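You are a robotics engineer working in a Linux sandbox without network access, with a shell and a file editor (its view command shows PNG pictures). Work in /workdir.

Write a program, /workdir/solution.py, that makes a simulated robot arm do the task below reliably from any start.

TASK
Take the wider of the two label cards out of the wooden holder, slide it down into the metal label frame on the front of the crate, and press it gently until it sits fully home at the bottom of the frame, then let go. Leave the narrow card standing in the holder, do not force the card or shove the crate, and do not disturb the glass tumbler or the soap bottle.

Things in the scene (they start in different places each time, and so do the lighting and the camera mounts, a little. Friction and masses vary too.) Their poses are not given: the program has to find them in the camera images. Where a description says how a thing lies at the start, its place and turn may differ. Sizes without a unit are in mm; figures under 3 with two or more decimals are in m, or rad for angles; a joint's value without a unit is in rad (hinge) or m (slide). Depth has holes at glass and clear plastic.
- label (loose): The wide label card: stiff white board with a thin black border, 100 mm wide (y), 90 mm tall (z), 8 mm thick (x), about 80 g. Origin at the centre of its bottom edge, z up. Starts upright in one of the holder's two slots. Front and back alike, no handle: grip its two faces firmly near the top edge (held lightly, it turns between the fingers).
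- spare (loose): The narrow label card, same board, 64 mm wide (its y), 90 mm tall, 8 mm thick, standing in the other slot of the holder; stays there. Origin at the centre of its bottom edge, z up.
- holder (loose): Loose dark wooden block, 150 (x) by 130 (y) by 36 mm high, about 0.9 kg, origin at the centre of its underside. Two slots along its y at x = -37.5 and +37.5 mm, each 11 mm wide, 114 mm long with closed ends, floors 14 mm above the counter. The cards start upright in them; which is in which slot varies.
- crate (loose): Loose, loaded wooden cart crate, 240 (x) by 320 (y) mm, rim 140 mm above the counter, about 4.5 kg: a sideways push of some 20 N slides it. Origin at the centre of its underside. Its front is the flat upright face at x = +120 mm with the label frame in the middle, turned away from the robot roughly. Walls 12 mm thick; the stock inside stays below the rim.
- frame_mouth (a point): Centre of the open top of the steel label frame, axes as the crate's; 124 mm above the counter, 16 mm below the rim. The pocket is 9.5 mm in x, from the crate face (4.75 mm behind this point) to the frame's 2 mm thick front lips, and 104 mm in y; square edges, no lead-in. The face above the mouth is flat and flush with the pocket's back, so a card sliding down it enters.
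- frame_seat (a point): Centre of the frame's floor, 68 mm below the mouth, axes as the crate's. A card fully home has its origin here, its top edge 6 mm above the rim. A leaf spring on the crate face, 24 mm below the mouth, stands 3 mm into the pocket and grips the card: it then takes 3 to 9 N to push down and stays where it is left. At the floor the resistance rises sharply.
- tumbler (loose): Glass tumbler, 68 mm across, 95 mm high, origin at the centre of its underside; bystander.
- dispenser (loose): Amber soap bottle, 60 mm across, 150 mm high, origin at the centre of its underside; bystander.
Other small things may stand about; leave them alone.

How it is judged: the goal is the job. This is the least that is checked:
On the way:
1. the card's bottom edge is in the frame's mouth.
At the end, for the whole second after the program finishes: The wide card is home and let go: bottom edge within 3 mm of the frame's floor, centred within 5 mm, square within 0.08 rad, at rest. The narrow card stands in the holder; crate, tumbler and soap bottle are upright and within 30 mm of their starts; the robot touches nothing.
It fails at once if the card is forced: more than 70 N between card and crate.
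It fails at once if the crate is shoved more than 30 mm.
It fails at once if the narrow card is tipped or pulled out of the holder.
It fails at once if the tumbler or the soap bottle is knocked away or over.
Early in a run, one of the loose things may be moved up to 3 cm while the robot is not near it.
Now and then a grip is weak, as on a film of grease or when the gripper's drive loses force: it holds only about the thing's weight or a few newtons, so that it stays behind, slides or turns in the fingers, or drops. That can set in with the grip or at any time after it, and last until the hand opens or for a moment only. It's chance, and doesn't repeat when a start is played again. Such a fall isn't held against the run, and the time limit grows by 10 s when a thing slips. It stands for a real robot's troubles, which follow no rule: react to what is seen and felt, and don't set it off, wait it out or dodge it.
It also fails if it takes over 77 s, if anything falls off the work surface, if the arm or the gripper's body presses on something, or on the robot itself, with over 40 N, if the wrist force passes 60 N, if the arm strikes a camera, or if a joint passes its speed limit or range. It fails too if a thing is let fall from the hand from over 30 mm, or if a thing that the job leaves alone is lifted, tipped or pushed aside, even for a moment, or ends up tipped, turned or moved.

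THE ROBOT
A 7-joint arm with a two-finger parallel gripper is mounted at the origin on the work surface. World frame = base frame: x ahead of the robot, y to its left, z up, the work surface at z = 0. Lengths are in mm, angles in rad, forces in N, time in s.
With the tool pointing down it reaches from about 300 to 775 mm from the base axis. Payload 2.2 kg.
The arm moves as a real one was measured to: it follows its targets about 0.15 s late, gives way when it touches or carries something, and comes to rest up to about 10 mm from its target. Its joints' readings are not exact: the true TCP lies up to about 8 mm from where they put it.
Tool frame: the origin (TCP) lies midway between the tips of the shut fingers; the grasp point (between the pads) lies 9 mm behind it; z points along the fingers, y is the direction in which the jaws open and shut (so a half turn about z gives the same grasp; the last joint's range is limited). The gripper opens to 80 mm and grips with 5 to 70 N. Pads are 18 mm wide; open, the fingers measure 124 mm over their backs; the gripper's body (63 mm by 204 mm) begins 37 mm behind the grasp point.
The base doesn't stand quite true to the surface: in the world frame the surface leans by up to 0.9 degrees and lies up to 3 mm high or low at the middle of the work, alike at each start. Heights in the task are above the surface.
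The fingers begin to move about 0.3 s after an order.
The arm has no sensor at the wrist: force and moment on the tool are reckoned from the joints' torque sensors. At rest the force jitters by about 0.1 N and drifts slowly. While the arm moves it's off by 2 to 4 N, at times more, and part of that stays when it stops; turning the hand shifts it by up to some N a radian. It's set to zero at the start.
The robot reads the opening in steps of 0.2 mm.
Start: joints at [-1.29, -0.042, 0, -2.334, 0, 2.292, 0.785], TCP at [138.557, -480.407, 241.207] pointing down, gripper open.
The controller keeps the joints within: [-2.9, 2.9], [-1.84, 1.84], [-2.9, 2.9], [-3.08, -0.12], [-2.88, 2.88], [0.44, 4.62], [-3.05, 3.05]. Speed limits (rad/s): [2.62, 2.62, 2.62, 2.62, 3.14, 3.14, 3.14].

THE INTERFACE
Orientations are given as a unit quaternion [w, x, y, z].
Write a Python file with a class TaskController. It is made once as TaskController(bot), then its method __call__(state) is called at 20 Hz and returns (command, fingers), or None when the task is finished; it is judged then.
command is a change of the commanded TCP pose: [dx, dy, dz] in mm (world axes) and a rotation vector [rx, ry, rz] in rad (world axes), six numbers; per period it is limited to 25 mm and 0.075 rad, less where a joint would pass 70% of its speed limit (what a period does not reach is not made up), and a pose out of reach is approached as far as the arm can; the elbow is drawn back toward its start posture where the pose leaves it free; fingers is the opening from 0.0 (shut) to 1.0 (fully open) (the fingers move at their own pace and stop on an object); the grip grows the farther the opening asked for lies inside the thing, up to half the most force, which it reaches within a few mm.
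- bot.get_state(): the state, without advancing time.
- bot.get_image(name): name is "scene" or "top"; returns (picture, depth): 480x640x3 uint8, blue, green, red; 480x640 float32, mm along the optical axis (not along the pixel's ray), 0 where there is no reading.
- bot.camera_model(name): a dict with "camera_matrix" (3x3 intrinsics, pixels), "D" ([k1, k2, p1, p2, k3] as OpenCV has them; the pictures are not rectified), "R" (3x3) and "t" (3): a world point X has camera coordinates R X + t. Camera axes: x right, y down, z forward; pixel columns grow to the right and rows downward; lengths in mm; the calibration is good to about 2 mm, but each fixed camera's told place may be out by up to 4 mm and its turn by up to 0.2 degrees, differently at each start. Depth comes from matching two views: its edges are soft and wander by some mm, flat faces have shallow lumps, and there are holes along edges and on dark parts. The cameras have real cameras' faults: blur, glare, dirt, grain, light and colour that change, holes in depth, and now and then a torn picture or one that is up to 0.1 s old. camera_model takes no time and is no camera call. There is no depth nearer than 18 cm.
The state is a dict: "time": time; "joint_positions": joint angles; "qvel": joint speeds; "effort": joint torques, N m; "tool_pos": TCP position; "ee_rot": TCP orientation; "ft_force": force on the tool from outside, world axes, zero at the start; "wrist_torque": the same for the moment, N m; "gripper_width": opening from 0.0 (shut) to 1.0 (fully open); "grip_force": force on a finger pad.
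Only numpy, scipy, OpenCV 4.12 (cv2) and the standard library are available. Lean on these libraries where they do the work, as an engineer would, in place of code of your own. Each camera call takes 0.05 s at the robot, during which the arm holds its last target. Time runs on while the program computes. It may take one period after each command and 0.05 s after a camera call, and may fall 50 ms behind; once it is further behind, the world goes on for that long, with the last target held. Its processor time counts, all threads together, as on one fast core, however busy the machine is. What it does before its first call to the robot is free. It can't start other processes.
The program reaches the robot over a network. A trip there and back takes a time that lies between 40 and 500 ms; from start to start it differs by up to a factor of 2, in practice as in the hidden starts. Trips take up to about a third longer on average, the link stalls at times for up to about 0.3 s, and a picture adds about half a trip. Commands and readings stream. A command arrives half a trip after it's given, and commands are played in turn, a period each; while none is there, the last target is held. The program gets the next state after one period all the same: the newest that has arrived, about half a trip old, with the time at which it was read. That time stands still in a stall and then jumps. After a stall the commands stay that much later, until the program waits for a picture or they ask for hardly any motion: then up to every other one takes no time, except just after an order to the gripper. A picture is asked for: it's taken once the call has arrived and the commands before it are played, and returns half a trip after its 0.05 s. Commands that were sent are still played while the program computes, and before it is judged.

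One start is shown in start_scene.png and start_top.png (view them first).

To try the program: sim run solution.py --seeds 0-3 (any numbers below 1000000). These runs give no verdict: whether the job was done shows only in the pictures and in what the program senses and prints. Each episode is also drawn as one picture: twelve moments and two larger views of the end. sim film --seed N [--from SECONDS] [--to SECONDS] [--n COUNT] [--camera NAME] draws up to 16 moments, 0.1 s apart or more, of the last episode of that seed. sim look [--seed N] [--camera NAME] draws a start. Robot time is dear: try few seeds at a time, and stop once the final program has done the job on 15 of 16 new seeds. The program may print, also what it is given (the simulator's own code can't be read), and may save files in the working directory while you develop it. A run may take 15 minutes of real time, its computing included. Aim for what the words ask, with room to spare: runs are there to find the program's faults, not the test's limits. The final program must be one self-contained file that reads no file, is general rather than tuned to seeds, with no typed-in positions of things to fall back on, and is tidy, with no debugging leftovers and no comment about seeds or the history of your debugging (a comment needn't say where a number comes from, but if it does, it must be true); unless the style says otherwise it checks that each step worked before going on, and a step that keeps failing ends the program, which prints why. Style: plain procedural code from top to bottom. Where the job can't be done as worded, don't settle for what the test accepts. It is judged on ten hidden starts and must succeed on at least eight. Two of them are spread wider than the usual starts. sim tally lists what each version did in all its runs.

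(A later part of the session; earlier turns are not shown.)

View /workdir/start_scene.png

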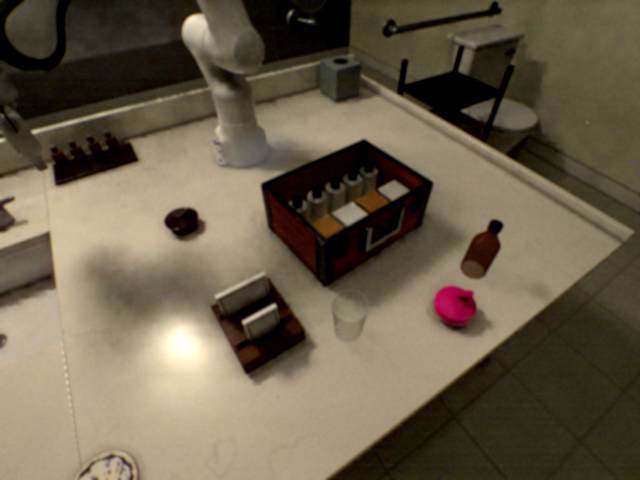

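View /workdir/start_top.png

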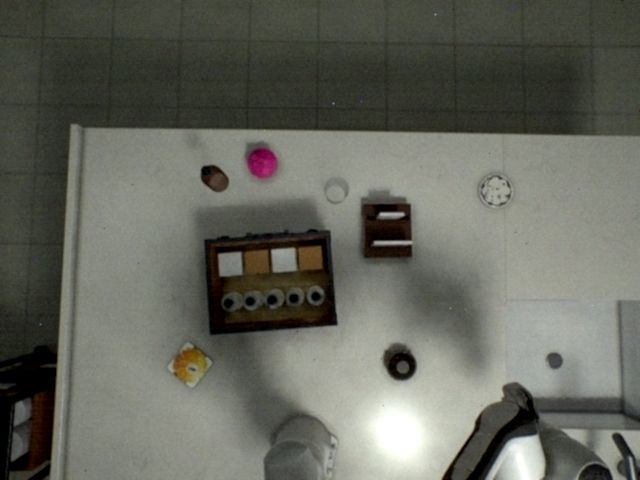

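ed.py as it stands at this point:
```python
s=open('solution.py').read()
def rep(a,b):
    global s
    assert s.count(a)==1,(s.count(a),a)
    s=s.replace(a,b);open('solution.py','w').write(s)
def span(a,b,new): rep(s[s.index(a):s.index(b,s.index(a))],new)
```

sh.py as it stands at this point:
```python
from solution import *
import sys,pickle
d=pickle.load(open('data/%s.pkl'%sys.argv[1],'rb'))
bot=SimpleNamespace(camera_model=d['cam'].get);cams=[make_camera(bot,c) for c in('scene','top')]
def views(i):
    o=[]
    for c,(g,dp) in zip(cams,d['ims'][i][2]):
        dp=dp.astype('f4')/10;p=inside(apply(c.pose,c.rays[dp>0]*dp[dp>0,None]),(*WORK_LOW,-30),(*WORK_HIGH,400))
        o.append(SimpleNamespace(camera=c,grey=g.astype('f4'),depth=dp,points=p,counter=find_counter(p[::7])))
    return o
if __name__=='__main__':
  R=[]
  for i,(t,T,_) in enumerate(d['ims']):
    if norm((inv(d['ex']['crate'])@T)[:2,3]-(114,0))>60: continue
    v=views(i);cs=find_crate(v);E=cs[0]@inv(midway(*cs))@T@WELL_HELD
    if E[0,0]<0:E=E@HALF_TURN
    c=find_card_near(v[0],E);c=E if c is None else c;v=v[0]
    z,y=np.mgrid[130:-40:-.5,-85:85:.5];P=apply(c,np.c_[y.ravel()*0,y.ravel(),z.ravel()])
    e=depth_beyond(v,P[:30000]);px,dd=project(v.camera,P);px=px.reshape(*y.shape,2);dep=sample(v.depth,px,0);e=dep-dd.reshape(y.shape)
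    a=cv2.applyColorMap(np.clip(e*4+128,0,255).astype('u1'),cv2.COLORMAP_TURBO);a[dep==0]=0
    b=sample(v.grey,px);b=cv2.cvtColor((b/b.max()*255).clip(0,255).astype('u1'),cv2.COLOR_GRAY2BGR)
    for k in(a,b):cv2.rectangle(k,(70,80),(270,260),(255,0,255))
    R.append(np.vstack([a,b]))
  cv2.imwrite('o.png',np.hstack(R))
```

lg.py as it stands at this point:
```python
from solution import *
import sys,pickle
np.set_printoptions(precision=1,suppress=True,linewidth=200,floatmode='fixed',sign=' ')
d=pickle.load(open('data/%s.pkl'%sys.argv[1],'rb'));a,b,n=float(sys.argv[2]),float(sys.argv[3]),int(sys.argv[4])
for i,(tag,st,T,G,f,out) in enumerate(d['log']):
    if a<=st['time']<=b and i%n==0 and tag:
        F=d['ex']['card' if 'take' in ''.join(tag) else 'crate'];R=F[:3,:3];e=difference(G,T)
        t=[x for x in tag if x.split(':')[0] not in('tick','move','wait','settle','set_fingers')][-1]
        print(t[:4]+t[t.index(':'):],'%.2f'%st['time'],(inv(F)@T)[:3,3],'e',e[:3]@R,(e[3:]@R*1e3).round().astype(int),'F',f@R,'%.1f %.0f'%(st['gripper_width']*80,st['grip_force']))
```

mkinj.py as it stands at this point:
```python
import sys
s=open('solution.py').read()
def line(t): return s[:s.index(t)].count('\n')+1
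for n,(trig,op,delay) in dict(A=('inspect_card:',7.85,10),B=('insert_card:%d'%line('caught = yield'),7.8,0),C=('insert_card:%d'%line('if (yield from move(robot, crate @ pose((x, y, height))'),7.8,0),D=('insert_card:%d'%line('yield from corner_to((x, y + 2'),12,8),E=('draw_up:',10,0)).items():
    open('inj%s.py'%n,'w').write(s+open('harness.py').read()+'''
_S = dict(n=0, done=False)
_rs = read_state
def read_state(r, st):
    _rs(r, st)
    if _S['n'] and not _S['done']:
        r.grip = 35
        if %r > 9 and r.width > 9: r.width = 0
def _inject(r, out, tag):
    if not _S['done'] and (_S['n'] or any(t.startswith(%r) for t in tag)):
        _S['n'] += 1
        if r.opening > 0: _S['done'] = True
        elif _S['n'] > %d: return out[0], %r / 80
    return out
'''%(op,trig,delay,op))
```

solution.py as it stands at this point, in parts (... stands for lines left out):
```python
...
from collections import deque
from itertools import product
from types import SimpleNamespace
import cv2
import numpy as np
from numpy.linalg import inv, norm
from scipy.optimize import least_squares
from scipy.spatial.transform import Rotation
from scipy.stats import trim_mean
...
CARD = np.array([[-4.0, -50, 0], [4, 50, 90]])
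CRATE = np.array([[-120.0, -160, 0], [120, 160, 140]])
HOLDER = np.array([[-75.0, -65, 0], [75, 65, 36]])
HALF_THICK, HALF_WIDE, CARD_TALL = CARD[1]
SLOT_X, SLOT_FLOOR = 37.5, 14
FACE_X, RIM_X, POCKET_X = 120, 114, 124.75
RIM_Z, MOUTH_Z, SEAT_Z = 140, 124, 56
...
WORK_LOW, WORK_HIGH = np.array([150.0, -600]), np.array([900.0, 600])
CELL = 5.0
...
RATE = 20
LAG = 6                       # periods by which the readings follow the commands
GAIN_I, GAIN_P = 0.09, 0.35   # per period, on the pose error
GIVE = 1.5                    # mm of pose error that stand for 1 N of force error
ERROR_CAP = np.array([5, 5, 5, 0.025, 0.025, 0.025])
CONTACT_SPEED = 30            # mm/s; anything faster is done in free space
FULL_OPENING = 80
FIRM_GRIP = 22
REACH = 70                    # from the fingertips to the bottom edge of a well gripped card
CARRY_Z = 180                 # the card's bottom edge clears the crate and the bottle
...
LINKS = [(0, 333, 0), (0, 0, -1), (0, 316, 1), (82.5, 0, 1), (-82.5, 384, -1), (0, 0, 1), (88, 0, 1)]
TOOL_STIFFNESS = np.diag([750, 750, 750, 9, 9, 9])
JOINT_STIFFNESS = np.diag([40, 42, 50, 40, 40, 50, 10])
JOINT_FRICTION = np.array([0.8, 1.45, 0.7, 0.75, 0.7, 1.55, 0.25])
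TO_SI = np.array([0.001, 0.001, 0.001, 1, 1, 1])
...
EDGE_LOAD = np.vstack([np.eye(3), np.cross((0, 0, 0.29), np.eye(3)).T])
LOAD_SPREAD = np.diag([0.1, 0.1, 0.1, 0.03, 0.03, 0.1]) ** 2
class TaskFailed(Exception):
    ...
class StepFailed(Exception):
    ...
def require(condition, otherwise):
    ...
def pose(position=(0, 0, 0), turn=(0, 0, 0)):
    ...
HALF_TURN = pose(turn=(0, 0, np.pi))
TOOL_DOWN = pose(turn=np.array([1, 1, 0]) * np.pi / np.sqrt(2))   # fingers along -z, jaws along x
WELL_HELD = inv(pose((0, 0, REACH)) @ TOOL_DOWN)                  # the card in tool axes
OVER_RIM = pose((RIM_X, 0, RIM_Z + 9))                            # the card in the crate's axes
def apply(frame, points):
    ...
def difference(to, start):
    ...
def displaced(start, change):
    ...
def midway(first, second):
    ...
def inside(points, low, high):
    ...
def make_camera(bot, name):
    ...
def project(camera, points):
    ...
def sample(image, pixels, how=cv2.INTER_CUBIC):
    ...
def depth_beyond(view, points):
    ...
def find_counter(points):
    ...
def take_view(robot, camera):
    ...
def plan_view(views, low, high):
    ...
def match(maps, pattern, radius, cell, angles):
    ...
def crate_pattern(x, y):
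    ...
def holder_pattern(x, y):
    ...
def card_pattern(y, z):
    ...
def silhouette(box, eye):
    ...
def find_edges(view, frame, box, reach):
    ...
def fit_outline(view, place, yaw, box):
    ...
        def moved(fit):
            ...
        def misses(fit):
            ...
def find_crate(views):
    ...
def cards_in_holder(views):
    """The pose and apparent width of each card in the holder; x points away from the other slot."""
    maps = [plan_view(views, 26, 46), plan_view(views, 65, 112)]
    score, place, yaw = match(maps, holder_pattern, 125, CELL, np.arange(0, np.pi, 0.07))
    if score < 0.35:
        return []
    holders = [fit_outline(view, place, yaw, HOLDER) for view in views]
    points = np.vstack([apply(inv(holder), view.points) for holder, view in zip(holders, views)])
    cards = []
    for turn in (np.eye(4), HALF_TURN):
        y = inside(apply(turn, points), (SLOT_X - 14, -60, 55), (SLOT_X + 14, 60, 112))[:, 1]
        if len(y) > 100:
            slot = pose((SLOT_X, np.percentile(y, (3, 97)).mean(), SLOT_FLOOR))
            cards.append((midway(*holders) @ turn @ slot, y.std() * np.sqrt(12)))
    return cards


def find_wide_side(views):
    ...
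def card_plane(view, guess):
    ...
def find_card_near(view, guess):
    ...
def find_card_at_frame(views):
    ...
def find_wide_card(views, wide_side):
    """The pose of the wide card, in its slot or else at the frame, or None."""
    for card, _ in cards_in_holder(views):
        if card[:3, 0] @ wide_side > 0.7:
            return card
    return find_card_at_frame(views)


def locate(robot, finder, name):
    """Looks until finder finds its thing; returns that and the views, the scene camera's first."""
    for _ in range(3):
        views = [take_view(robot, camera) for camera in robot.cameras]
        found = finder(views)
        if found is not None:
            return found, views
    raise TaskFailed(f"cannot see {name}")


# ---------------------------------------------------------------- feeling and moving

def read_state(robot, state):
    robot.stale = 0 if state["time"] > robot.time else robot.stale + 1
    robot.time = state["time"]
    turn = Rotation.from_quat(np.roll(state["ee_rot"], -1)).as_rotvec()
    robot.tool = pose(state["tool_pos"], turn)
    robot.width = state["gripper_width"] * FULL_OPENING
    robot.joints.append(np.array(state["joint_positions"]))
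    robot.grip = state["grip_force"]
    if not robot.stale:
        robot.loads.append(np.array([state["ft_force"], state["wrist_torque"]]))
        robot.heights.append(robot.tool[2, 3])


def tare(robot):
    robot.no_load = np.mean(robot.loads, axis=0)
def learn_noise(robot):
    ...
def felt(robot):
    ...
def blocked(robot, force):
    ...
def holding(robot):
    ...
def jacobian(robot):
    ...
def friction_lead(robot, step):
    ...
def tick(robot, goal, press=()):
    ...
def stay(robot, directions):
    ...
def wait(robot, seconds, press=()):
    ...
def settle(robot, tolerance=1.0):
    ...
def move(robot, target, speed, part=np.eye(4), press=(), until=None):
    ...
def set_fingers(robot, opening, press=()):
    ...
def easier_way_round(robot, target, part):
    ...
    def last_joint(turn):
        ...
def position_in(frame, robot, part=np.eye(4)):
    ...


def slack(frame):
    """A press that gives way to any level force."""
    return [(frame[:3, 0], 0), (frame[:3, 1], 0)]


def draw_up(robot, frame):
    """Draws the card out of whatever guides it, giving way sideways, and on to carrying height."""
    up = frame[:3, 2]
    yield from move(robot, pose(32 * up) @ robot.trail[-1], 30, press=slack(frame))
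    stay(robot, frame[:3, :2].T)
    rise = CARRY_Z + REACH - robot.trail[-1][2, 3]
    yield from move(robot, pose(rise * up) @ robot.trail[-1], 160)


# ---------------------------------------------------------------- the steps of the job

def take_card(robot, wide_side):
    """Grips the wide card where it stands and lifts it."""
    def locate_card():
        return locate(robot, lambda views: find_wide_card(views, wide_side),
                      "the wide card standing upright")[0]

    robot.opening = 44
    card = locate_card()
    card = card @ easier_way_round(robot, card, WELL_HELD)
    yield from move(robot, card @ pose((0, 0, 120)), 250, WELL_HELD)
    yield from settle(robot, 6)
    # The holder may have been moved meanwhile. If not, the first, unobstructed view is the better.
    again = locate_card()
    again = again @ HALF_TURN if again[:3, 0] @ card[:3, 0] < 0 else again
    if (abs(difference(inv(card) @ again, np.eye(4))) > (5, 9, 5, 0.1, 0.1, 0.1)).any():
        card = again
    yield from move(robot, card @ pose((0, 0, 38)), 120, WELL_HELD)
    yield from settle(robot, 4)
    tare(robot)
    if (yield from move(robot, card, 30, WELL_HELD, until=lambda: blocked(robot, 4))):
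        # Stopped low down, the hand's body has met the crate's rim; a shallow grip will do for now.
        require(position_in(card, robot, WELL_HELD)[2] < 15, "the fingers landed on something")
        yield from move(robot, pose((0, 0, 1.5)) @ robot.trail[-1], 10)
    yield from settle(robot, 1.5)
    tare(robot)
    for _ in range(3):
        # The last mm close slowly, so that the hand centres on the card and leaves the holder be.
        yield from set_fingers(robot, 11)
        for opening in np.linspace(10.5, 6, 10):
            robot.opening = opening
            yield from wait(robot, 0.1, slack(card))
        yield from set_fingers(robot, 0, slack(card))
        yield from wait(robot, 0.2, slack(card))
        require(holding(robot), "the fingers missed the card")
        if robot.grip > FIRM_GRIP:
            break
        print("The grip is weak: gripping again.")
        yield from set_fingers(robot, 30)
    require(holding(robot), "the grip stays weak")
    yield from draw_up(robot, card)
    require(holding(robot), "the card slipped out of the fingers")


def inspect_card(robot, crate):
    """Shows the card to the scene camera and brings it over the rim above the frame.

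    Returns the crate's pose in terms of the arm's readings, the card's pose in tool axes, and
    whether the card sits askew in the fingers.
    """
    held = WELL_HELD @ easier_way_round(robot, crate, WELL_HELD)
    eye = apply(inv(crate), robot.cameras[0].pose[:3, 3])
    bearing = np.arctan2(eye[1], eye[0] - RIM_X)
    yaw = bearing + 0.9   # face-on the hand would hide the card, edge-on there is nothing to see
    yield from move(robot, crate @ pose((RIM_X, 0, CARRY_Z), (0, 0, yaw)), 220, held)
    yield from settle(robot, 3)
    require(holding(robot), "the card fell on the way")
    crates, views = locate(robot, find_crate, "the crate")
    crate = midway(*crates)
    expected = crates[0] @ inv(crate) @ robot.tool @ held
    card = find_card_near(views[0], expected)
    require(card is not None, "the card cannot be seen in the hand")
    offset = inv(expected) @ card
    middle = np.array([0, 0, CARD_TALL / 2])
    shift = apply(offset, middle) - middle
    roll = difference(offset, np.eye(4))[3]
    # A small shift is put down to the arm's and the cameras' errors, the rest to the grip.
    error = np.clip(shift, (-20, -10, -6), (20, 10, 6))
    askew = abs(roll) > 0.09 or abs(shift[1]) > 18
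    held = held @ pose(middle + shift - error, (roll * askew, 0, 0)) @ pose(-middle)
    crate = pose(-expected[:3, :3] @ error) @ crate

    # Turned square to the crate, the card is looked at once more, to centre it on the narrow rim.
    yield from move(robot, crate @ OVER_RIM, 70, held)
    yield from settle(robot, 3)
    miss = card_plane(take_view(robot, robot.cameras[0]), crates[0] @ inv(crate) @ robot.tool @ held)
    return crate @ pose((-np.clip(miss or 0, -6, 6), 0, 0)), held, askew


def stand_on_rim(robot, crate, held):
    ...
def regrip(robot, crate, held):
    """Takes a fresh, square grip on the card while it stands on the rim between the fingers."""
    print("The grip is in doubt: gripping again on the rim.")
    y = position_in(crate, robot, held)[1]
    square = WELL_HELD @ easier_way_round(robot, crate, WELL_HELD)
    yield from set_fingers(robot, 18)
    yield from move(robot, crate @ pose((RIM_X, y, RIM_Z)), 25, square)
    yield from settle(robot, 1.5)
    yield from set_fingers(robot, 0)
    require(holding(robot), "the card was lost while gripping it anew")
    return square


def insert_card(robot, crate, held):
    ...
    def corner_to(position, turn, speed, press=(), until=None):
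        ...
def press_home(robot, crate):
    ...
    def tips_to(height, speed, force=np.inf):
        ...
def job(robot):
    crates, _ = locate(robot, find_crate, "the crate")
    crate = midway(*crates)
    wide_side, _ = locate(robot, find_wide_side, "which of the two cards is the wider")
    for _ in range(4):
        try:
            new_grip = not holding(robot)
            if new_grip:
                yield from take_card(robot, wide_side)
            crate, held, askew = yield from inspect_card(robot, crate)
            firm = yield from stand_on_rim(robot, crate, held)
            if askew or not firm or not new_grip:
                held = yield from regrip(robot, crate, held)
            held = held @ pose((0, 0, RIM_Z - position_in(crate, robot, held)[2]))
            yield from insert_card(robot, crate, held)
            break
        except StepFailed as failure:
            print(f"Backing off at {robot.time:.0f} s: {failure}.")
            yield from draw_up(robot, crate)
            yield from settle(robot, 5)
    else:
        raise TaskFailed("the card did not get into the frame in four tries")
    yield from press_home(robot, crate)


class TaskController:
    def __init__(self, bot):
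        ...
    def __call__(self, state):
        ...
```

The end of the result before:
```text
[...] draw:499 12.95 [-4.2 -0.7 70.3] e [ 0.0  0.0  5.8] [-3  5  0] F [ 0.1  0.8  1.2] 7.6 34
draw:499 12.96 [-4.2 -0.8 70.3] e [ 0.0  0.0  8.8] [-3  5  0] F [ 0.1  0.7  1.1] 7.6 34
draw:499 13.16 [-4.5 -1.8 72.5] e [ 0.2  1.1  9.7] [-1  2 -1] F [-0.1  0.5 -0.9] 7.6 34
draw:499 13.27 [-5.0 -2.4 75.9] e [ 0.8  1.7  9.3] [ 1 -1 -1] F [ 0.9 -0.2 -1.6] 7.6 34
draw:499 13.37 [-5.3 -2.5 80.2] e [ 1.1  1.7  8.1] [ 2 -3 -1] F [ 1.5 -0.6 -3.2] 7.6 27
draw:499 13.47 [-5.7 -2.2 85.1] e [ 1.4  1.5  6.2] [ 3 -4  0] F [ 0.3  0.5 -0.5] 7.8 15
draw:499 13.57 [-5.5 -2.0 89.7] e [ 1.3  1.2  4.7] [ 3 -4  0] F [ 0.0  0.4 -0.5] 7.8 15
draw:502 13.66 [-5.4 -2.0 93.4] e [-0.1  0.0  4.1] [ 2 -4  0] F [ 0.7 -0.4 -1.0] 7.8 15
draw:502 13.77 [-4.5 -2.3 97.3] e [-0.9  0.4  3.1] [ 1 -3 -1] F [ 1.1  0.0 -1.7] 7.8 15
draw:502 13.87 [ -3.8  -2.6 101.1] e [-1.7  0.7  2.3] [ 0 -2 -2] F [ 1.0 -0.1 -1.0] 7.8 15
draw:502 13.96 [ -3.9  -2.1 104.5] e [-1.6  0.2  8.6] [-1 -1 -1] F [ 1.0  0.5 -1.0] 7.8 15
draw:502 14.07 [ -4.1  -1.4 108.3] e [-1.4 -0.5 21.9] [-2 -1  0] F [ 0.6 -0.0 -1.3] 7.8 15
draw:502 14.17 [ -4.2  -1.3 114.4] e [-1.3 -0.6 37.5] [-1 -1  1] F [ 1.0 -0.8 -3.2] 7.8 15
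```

```bash
cd /workdir; python3 - <<'E'
from ed import *
span("def draw_up","# ---------------------------------------------------------------- the steps",'''def draw_out(robot, frame, until=None):
    """Draws the card up out of whatever guides it, giving way sideways."""
    yield from move(robot, pose(32 * frame[:3, 2]) @ robot.trail[-1], 30, press=slack(frame), until=until)
    stay(robot, frame[:3, :2].T)


def rise(robot):
    """Goes straight up to carrying height."""
    goal = robot.trail[-1]
    yield from move(robot, pose((0, 0, CARRY_Z + REACH - goal[2, 3])) @ goal, 160)


''')
span("    yield from settle(robot, 1.5)\n    tare(robot)\n    for _ in range(3)","def inspect_card",'''    for _ in range(3):
        yield from settle(robot, 1.5)
        tare(robot)
        # The last mm close slowly, so that the hand centres on the card and leaves the holder be.
        yield from set_fingers(robot, 11)
        for opening in np.linspace(10.5, 6, 10):
            robot.opening = opening
            yield from wait(robot, 0.1, slack(card))
        yield from set_fingers(robot, 0, slack(card))
        yield from wait(robot, 0.2, slack(card))
        require(holding(robot), "the fingers missed the card")
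        gripped_at = robot.tool
        yield from draw_out(robot, card, until=lambda: robot.grip < FIRM_GRIP)
        require(holding(robot), "the card slipped out of the fingers")
        if robot.grip >= FIRM_GRIP:
            break
        print("The grip is weak: setting the card back and gripping again.")
        yield from move(robot, gripped_at, 15, press=slack(card), until=lambda: blocked(robot, 4))
        yield from set_fingers(robot, 24)
    require(holding(robot), "the grip stays weak")
    yield from rise(robot)
    require(holding(robot), "the card slipped out of the fingers")


''')
rep("            yield from draw_up(robot, crate)\n","            yield from draw_out(robot, crate)\n            yield from rise(robot)\n")
rep('''    crates, _ = locate(robot, find_crate, "the crate")
    crate = midway(*crates)
    wide_side, _ = locate(robot, find_wide_side, "which of the two cards is the wider")
''','''    crates, views = locate(robot, find_crate, "the crate")
    crate = midway(*crates)
    wide_side, _ = locate(robot, find_wide_side, "which of the two cards is the wider", views)
''')
span("def locate(robot, finder","# ---------------------------------------------------------------- feeling",'''def locate(robot, finder, name, views=None):
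    """Looks until finder finds its thing; returns that and the views, the scene camera's first."""
    for _ in range(3):
        views = views or [take_view(robot, camera) for camera in robot.cameras]
        found = finder(views)
        if found is not None:
            return found, views
        views = None
    raise TaskFailed(f"cannot see {name}")


''')
m=open('mkinj.py').read().replace("E=('draw_up:',10,0)","E=('draw_out:',11,0),F=('inspect_card:',7.97,10),G=('insert_card:%d'%line('caught = yield'),8.6,0)")
open('mkinj.py','w').write(m)
E
cat solution.py harness.py > dev.py; sim run dev.py --seeds 12-15
```

```text
seed 12: ran (46.14 s, 2.38 s of it while the program computed)
  peaks (forces smoothed over 0.04 s; joint_speed as a share of its limit): {'wrist_N': 16.18, 'joint_speed': 0.34}
  printed:
     crate [489.8  101.21 -63.97] [-1.53  2.73 -0.11] card [ 405.06 -307.81 -239.82] card [ 405.12 -309.67 -238.24] crate [489.96 101.3  -64.2 ] [-1.59  2.7   0.13] seen [-1.04  8.9   0.01  0.02]
    The card is home: its top edge is 5.8 mm above the rim.
    moved holder, crate: [-0.13 -0.26 -0.  ] [-0.01 -0.06  0.  ]
    stand@21(114.1 0.1 210.5) job@21(114.2 0.2 140.5) inser@26(121.5 -40.6 132.1) inser@30(121.5 -55.0 117.5) inser@32(122.2 -2.5 109.2) inser@35(124.9 -1.4 82.9) press@35(124.8 -1.1 153.4) press@37(124.6 -1.0 144.3) press@42(124.4 0.2 150.1)
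    log run15_489 end 43.2
seed 13: ran (49.95 s, 2.29 s of it while the program computed)
  peaks (forces smoothed over 0.04 s; joint_speed as a share of its limit): {'wrist_N': 18.57, 'joint_speed': 0.33}
  printed:
     crate [479.39  54.57 -14.41] [ 4.14  1.13 -0.29] card [ 443.32 -219.87 -311.35] card [ 439.47 -223.56 -311.33] crate [479.51  54.37 -14.44] [ 4.03  1.53 -0.37] seen [-5.36 -0.7   0.08 -0.06]
    The card is home: its top edge is 5.9 mm above the rim.
    moved holder, crate: [0.36 0.14 0.  ] [ 0.1  -0.32 -0.  ]
    stand@24(113.7 -0.4 210.7) job@24(113.7 -0.4 140.7) inser@29(120.9 -42.0 132.3) inser@33(121.8 -52.4 116.9) inser@35(122.1 -0.2 109.9) inser@38(125.2 1.5 81.9) press@38(125.6 1.9 152.5) press@40(125.2 2.0 141.0) press@46(125.4 1.8 146.8)
    log run17_481 end 46.8
seed 14: ran (48.46 s, 2.6 s of it while the program computed)
  peaks (forces smoothed over 0.04 s; joint_speed as a share of its limit): {'wrist_N': 16.56, 'joint_speed': 0.29}
  printed:
     crate [528.08 206.04  20.75] [-3.37  0.12 -0.2 ] card [ 668.22 -250.09   18.73] card [ 669.56 -261.89   15.4 ] crate [528.1  206.06  20.58] [-3.31 -0.11  0.55] seen [-12.35   5.    -0.     0.  ]
    The card is home: its top edge is 5.7 mm above the rim.
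    moved holder, crate: [ 0.17 -0.01  0.  ] [-0.22  0.37  0.  ]
    stand@22(113.0 -0.8 209.7) job@22(113.0 -0.8 139.7) inser@27(120.1 -42.3 132.3) inser@31(120.7 -53.8 116.4) inser@34(121.4 -1.8 108.9) inser@36(124.1 -2.2 82.6) press@36(124.1 -1.6 152.3) press@39(124.2 -1.8 140.2) press@44(123.9 -0.5 145.9)
    log run16_526 end 45.3
seed 15: ran (48.41 s, 2.41 s of it while the program computed)
  peaks (forces smoothed over 0.04 s; joint_speed as a share of its limit): {'wrist_N': 19.65, 'joint_speed': 0.3}
  printed:
     crate [436.83 252.47 -36.51] [-2.29  1.35  0.18] card [ 412.33 -384.87  194.48] card [ 413.23 -384.93  194.73] crate [436.81 252.94 -36.47] [-2.03  0.99  0.07] seen [-8.94 -1.    1.    0.  ]
    The card is home: its top edge is 6.1 mm above the rim.
    moved holder, crate: [-1.1   3.09 -0.  ] [0.09 0.34 0.  ]
    stand@23(114.1 -0.4 210.8) job@23(114.1 -0.4 140.8) inser@27(120.5 -40.5 132.1) inser@31(121.1 -53.5 117.7) inser@34(121.6 -1.2 109.8) inser@36(124.9 0.0 84.5) press@36(124.8 0.6 155.3) press@39(124.7 0.8 141.8) press@44(124.6 0.6 147.9)
    log run17_435 end 45.2
seed 12 drawn, picture: /workdir/pics/film_29_12.png
seed 13 drawn, picture: /workdir/pics/film_29_13.png
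seed 14 drawn, picture: /workdir/pics/film_29_14.png
seed 15 drawn, picture: /workdir/pics/film_29_15.png
4 run
```

```bash
cd /workdir; python3 - <<'E'
from ed import *
rep('''            slot = pose((SLOT_X, np.percentile(y, (3, 97)).mean(), SLOT_FLOOR))
''','''            middle = np.clip(np.percentile(y, (3, 97)).mean(), -4, 4)   # one end may be hidden
            slot = pose((SLOT_X, middle, SLOT_FLOOR))
''')
E
python3 mkinj.py; sim run injE.py --seeds 16; sim run injF.py --seeds 17; sim run injG.py --seeds 18
```

```text
seed 16: ran (57.81 s, 2.81 s of it while the program computed)
  peaks (forces smoothed over 0.04 s; joint_speed as a share of its limit): {'wrist_N': 19.24, 'joint_speed': 0.3}
  printed:
     crate [563.69 199.14  34.16] [-6.29 -4.26 -0.12] card [ 582.69 -269.35  134.74] card [ 585.52 -266.8   133.83]Backing off at 12 s: the card slipped out of the fingers.
     card [ 587.18 -266.39  133.89] card [ 586.51 -266.2   133.86] crate [564.02 199.41  33.89] [-2.1  -1.49 -2.29] seen [-4. -4. -1.  0.]
    The card is home: its top edge is 5.8 mm above the rim.
    moved holder, crate: [ 0.21  1.49 -0.01] [ 0.16  0.22 -0.  ]
    stand@33(113.3 0.2 209.9) job@33(113.4 0.1 139.9) inser@38(121.5 -41.5 132.1) inser@41(122.7 -53.7 117.6) inser@43(121.5 -1.0 109.8) inser@46(125.1 -0.9 81.3) press@46(124.9 -0.8 151.2) press@48(123.9 1.2 141.5) press@53(124.5 -0.2 147.3)
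    log run19_562 end 54.5
seed 16 drawn, picture: /workdir/pics/film_30_16.png
1 run
seed 17: ran (32.19 s, 2.72 s of it while the program computed)
  peaks (forces smoothed over 0.04 s; joint_speed as a share of its limit): {'wrist_N': 2.68, 'joint_speed': 0.32}
  printed:
     crate [487.04  14.7   -6.79] [-7.64  6.05 -0.44] card [ 610.14 -365.65    6.51] card [ 613.13 -365.85   10.41] crate [488.04  10.38  -6.95] [-8.34 10.6  -0.22]Backing off at 17 s: the card cannot be seen in the hand.
     crate [487.94  10.62  -7.11] [-8.2  10.35 -0.04]Backing off at 20 s: the card cannot be seen in the hand.
     crate [487.9   10.9   -7.03] [-8.19 10.05 -0.1 ]Backing off at 23 s: the card cannot be seen in the hand.
     crate [488.05  10.29  -7.03] [-8.33 10.69 -0.1 ]Backing off at 26 s: the card cannot be seen in the hand.
    Gave up: the card did not get into the frame in four tries.
    moved holder, crate: [-2.2   0.04 -0.  ] [ 0.78 -4.31 -0.  ]
    
    log run20_483 end 29.2
seed 17 drawn, picture: /workdir/pics/film_31_17.png
1 run
seed 18: ran (44.73 s, 2.14 s of it while the program computed)
  peaks (forces smoothed over 0.04 s; joint_speed as a share of its limit): {'wrist_N': 31.1, 'joint_speed': 0.29}
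  printed:
     crate [412.09 236.11 -14.96] [-3.05 -0.28  0.23] card [ 610.74 -364.95  -72.02] card [ 611.72 -365.77  -71.94] crate [412.59 236.02 -14.76] [-3.55 -0.03 -0.21] seen [-5.28 -5.    4.    0.  ]
    Gave up: the press ended 35.7 mm from where the card's top should be.
    moved holder, crate: [-0.96  1.08 -0.  ] [ 0.47 -0.26 -0.  ]
    stand@21(114.0 -0.5 212.7) job@21(113.9 -0.6 142.7) inser@26(120.1 -40.5 132.3) inser@31(116.2 -64.9 117.8) inser@33(118.5 -15.0 110.3) inser@36(121.6 -20.0 88.9) press@36(121.2 -20.0 161.6) press@37(120.9 -19.9 160.7) press@41(123.6 -19.3 203.3) press@41(124.7 -19.5 202.5) press@41(124.9 -19.5 202.4)
    log run21_410 end 41.9
seed 18 drawn, picture: /workdir/pics/film_32_18.png
1 run
```

View /workdir/pics/film_31_17.png

View /workdir/pics/film_32_18.png

```bash
cd /workdir; python3 sh.py run20_483; python3 lg.py run21_410 26 38 6;python3 lg.py run20_483 12 18 10
```

View /workdir/o.png

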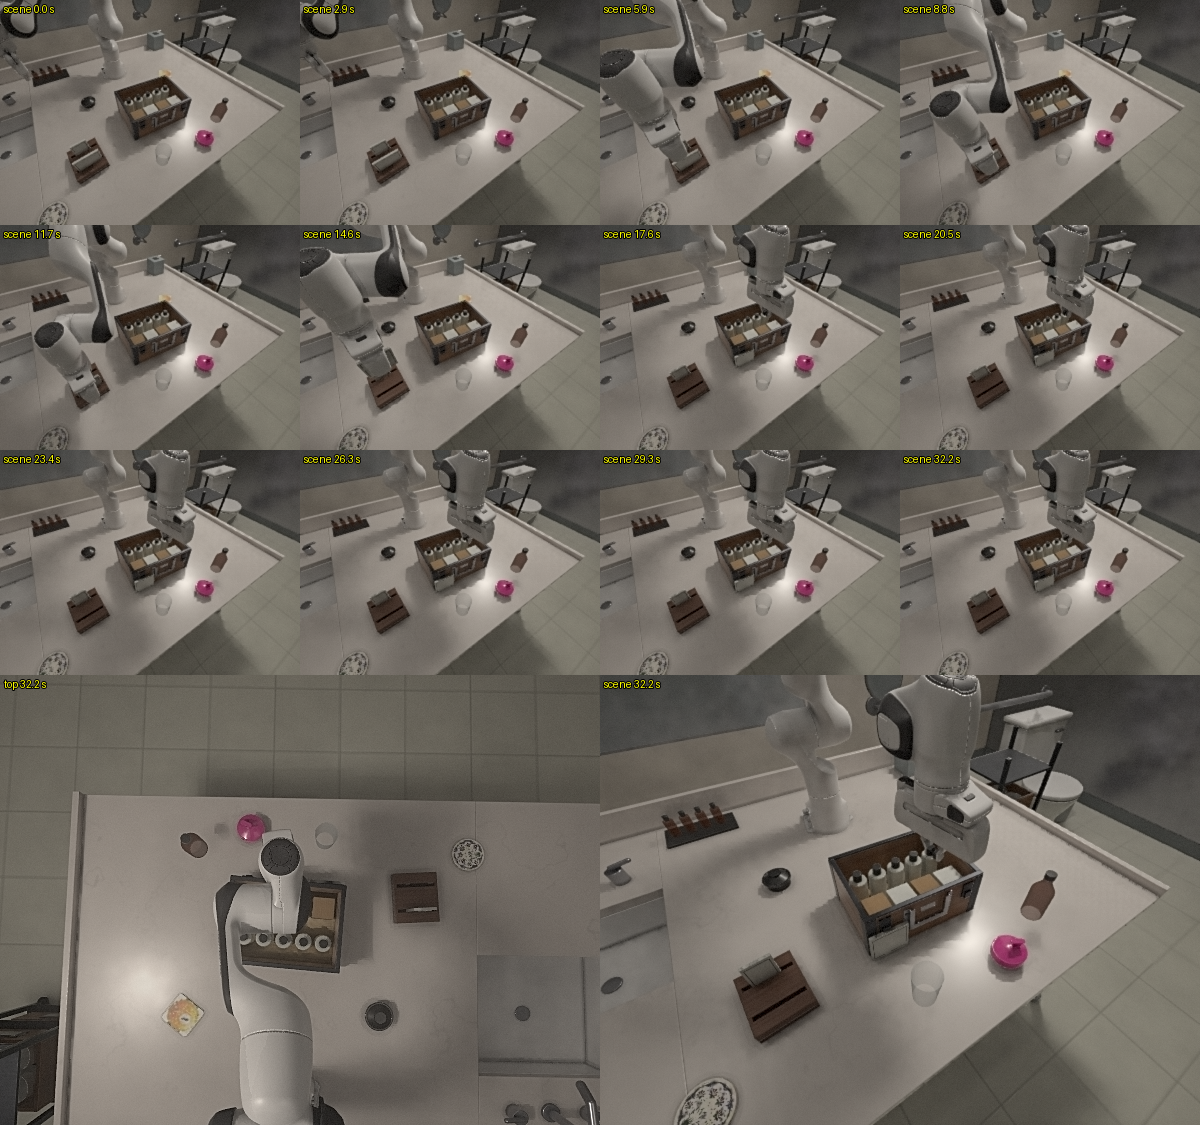

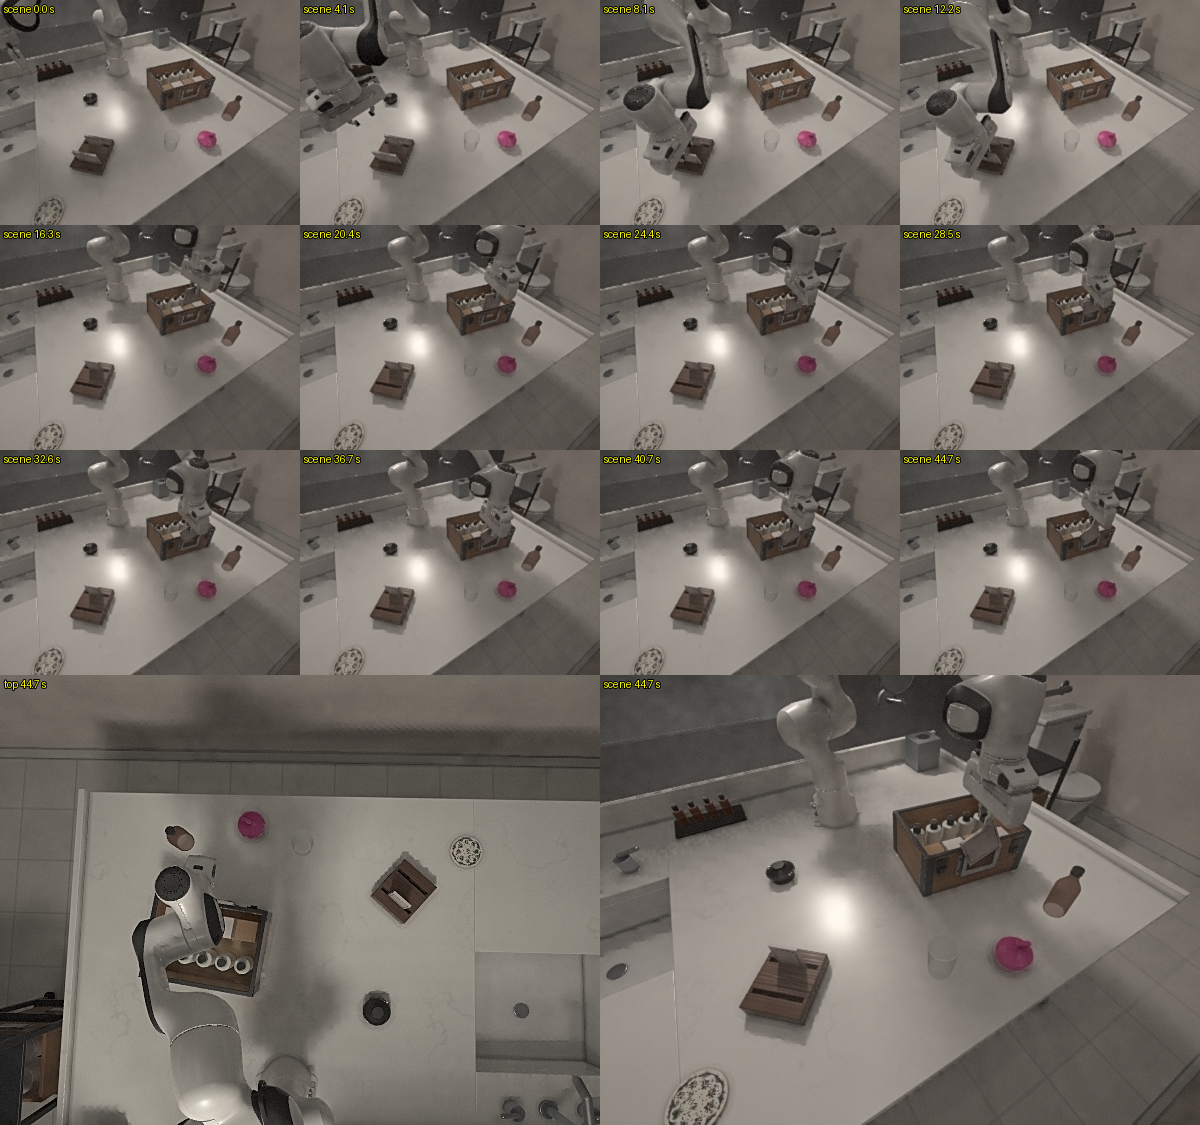

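```text
inse:656 26.18 [ 124.4    3.7  203.0] e [ 2.9  0.8 -0.6] [ 0 -1  0] F [ 2.1 -0.3  2.1] 8.8 9
inse:656 26.48 [ 124.1    3.6  200.5] e [ 3.3  0.8 -1.6] [ 1  0  0] F [ 2.5 -0.4  2.2] 8.8 9
inse:656 26.77 [ 124.0    3.9  196.5] e [ 3.6  0.4 -1.1] [ 0  2  1] F [ 2.4 -0.7  2.6] 8.8 10
inse:659 27.07 [ 124.1    4.0  193.2] e [ 3.6  0.2 -1.3] [ 0  1  2] F [ 3.0 -0.4  2.4] 8.8 10
inse:660 27.38 [ 124.1    4.1  192.7] e [ 0.0  0.2 -0.9] [ 0  1  3] F [ 3.3 -0.4  1.4] 8.8 10
inse:660 27.68 [ 124.6    3.1  192.4] e [-0.2 -1.2 -0.6] [-4  0  3] F [ 2.7  0.7  1.0] 8.8 8
inse:660 27.98 [ 124.6    1.4  191.6] e [ 0.1 -1.9  0.2] [-2 -1  1] F [ 2.7  0.8  1.4] 8.8 8
inse:660 28.28 [124.8  -1.7 190.5] e [ 0.2 -1.1  1.4] [ 0 -2  1] F [ 2.5  0.5  0.8] 8.8 8
inse:660 28.58 [124.8  -4.3 191.1] e [ 0.4 -0.9  0.7] [ 0  0  0] F [ 2.6  1.0 -0.1] 8.8 7
inse:660 28.88 [124.4  -6.2 191.8] e [ 1.0 -1.3  0.1] [-1  0  0] F [ 2.7  1.5 -0.0] 8.8 9
inse:660 29.18 [124.5  -7.7 192.5] e [ 1.2 -2.2 -0.7] [-3  1  0] F [ 2.2  2.2  1.6] 8.8 8
inse:660 29.48 [124.1 -10.6 193.3] e [ 1.9 -1.7 -1.5] [-3  1  0] F [ 2.2  2.3  2.7] 8.8 10
inse:660 29.77 [123.9 -13.1 193.4] e [ 2.3 -1.6 -1.5] [-2  1  0] F [ 2.4  2.4  3.3] 8.8 10
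inse:660 30.07 [123.9 -16.0 193.0] e [ 2.6 -1.1 -1.1] [-2  1  0] F [ 2.5  2.4  3.6] 8.8 10
inse:660 30.38 [123.9 -18.5 192.8] e [ 2.9 -0.9 -0.9] [-1  1  0] F [ 2.4  2.7  3.6] 8.8 10
inse:666 30.68 [123.8 -20.7 192.7] e [ 0.0  1.0  0.0] [-1  1  0] F [ 2.6  3.1  3.9] 8.8 11
inse:666 30.98 [123.8 -21.0 192.7] e [ 1.2  1.4 -0.4] [-1 -1  2] F [ 2.4  2.2  3.3] 8.8 10
inse:667 31.28 [123.8 -21.1 192.1] e [ 2.5  1.5 -0.2] [-1 -3  3] F [ 2.2  1.4  4.3] 8.8 10
inse:668 31.58 [123.9 -21.1 191.9] e [ 0.0  0.1 -0.4] [-1 -3  1] F [ 2.0  1.4  4.5] 8.8 9
inse:668 31.88 [124.3 -21.1 189.1] e [ 0.1  0.8 -0.6] [-1 -3  1] F [ 1.7  1.7  4.7] 8.8 8
inse:668 32.18 [124.6 -21.2 186.3] e [ 0.2  1.6 -0.7] [ 0 -3  1] F [ 1.8  2.2  4.6] 8.8 7
inse:668 32.48 [124.8 -21.2 184.8] e [ 0.4  2.1 -1.2] [ 0 -3  1] F [ 1.8  2.1  4.3] 8.8 7
inse:668 32.77 [125.0 -20.9 182.0] e [ 0.7  2.4 -1.2] [ 1 -3  1] F [ 1.7  2.5  5.1] 8.8 6
inse:669 33.08 [124.8 -19.8 179.9] e [ 1.3  2.0 -2.0] [ 0 -1  0] F [ 1.4  2.2  6.4] 8.8 8
inse:676 33.38 [125.0 -19.2 177.8] e [ 0.1 -0.1 -0.9] [-1  3 -1] F [ 1.3  2.9  7.4] 8.8 8
inse:676 33.68 [124.1 -17.8 176.6] e [ 0.6  0.2 -0.2] [-19   0  -5] F [ 2.3  1.3  5.0] 8.8 11
inse:676 33.98 [124.3 -14.5 173.2] e [-0.3 -0.6  2.6] [-18  -5  -5] F [ 1.4 -0.2  4.3] 8.8 10
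inse:676 34.27 [124.5 -13.6 172.5] e [-1.1  1.1  2.4] [ -9 -10  -3] F [ 1.0 -0.8  3.7] 8.8 9
inse:676 34.58 [124.4 -13.7 172.6] e [-1.6  3.7  1.4] [-5 -8 -1] F [ 0.5 -1.4  3.9] 8.8 7
inse:676 34.88 [124.4 -13.8 172.5] e [-1.8  4.6 -2.8] [ 12   0   2] F [ 0.4 -0.8  5.4] 8.6 5
inse:676 35.17 [124.6 -14.5 170.8] e [-2.0  5.4 -7.1] [ 12   6   2] F [-0.1 -0.4  9.4] 8.6 4
inse:676 35.48 [125.0 -14.3 162.7] e [-2.4  5.2 -5.0] [  8  10   3] F [ 0.6  0.4  9.3] 8.6 4
inse:679 35.78 [125.4 -14.1 157.7] e [-2.8  5.0 -5.0] [ 2  6  5] F [-0.4  0.0 14.1] 8.6 3
pres:695 36.08 [125.3 -14.1 157.4] e [ 0.0  0.0  0.2] [ 1  5  2] F [-0.5 -0.4 16.3] 8.6 3
pres:695 36.38 [125.3 -14.1 157.3] e [ 0.0  0.0  0.3] [ 0  4  1] F [-0.8 -0.4 16.6] 8.6 3
pres:697 36.67 [125.2 -14.0 157.1] e [ 0.1 -0.1  0.5] [-2  3  2] F [-0.3 -0.2 -0.1] 15.9 0
pres:697 36.98 [125.1 -14.0 157.0] e [ 0.3 -0.1 -2.4] [ 0  0  1] F [-0.7 -0.4  1.9] 16.1 0
pres:701 37.28 [125.1 -14.1 156.6] e [-0.1  0.1  0.1] [-1 -1  0] F [-1.0 -0.4  5.8] 16.1 0
pres:701 37.58 [125.9 -14.3 156.2] e [-0.8  0.2  4.3] [-2  2  0] F [-1.4 -1.0  6.1] 16.1 0
pres:702 37.88 [125.7 -14.5 156.9] e [-0.4  0.4 11.0] [ 0 -2  0] F [-0.9 -0.6 -2.5] 28.4 0
take:555 12.12 [-2.9 -0.1 69.6] e [ 0.0  0.0  0.4] [ 0  1  0] F [-0.2 -0.0  0.3] 7.6 35
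draw:511 12.62 [-2.7 -0.6 72.7] e [-0.2  0.4  3.4] [ 2  1  0] F [-0.2  0.1 -0.6] 7.6 35
draw:511 13.12 [-2.7 -0.8 90.6] e [-0.2  0.6  0.8] [ 1  0  0] F [-0.5  0.2 -1.6] 7.6 35
rise:518 13.62 [ -2.8  -0.9 106.9] e [-0.1  0.2  6.4] [ 1  0  0] F [-0.4  0.2 -2.7] 7.6 35
insp:580 14.12 [ 152.5 -373.0  230.7] e [-0.8  0.8  3.6] [ 1  9  2] F [-0.0 -0.0  0.5] 7.6 35
insp:580 14.62 [ 153.3 -349.2  247.9] e [-4.9  7.9  5.4] [ -6 -12  -5] F [-0.0 -0.6 -2.2] 7.6 35
insp:580 15.12 [ 144.7 -231.4  251.7] e [-10.6  29.9   0.2] [ -8 -20   4] F [ 0.3 -0.9  0.5] 7.8 11
insp:580 15.62 [125.5 -72.1 250.4] e [-7.0 21.8  0.1] [ -7 -22   1] F [ 0.2  0.3  0.5] 8.0 0
insp:581 16.12 [ 113.6    6.1  249.2] e [-0.5 -3.9  0.8] [ -4 -16   0] F [ 0.2  0.2  0.3] 8.0 0
draw:511 17.67 [ 112.9    1.4  249.9] e [ 0.2  0.7  0.0] [ 1  0  6] F [ 0.0 -0.0  0.1] 8.0 0
```

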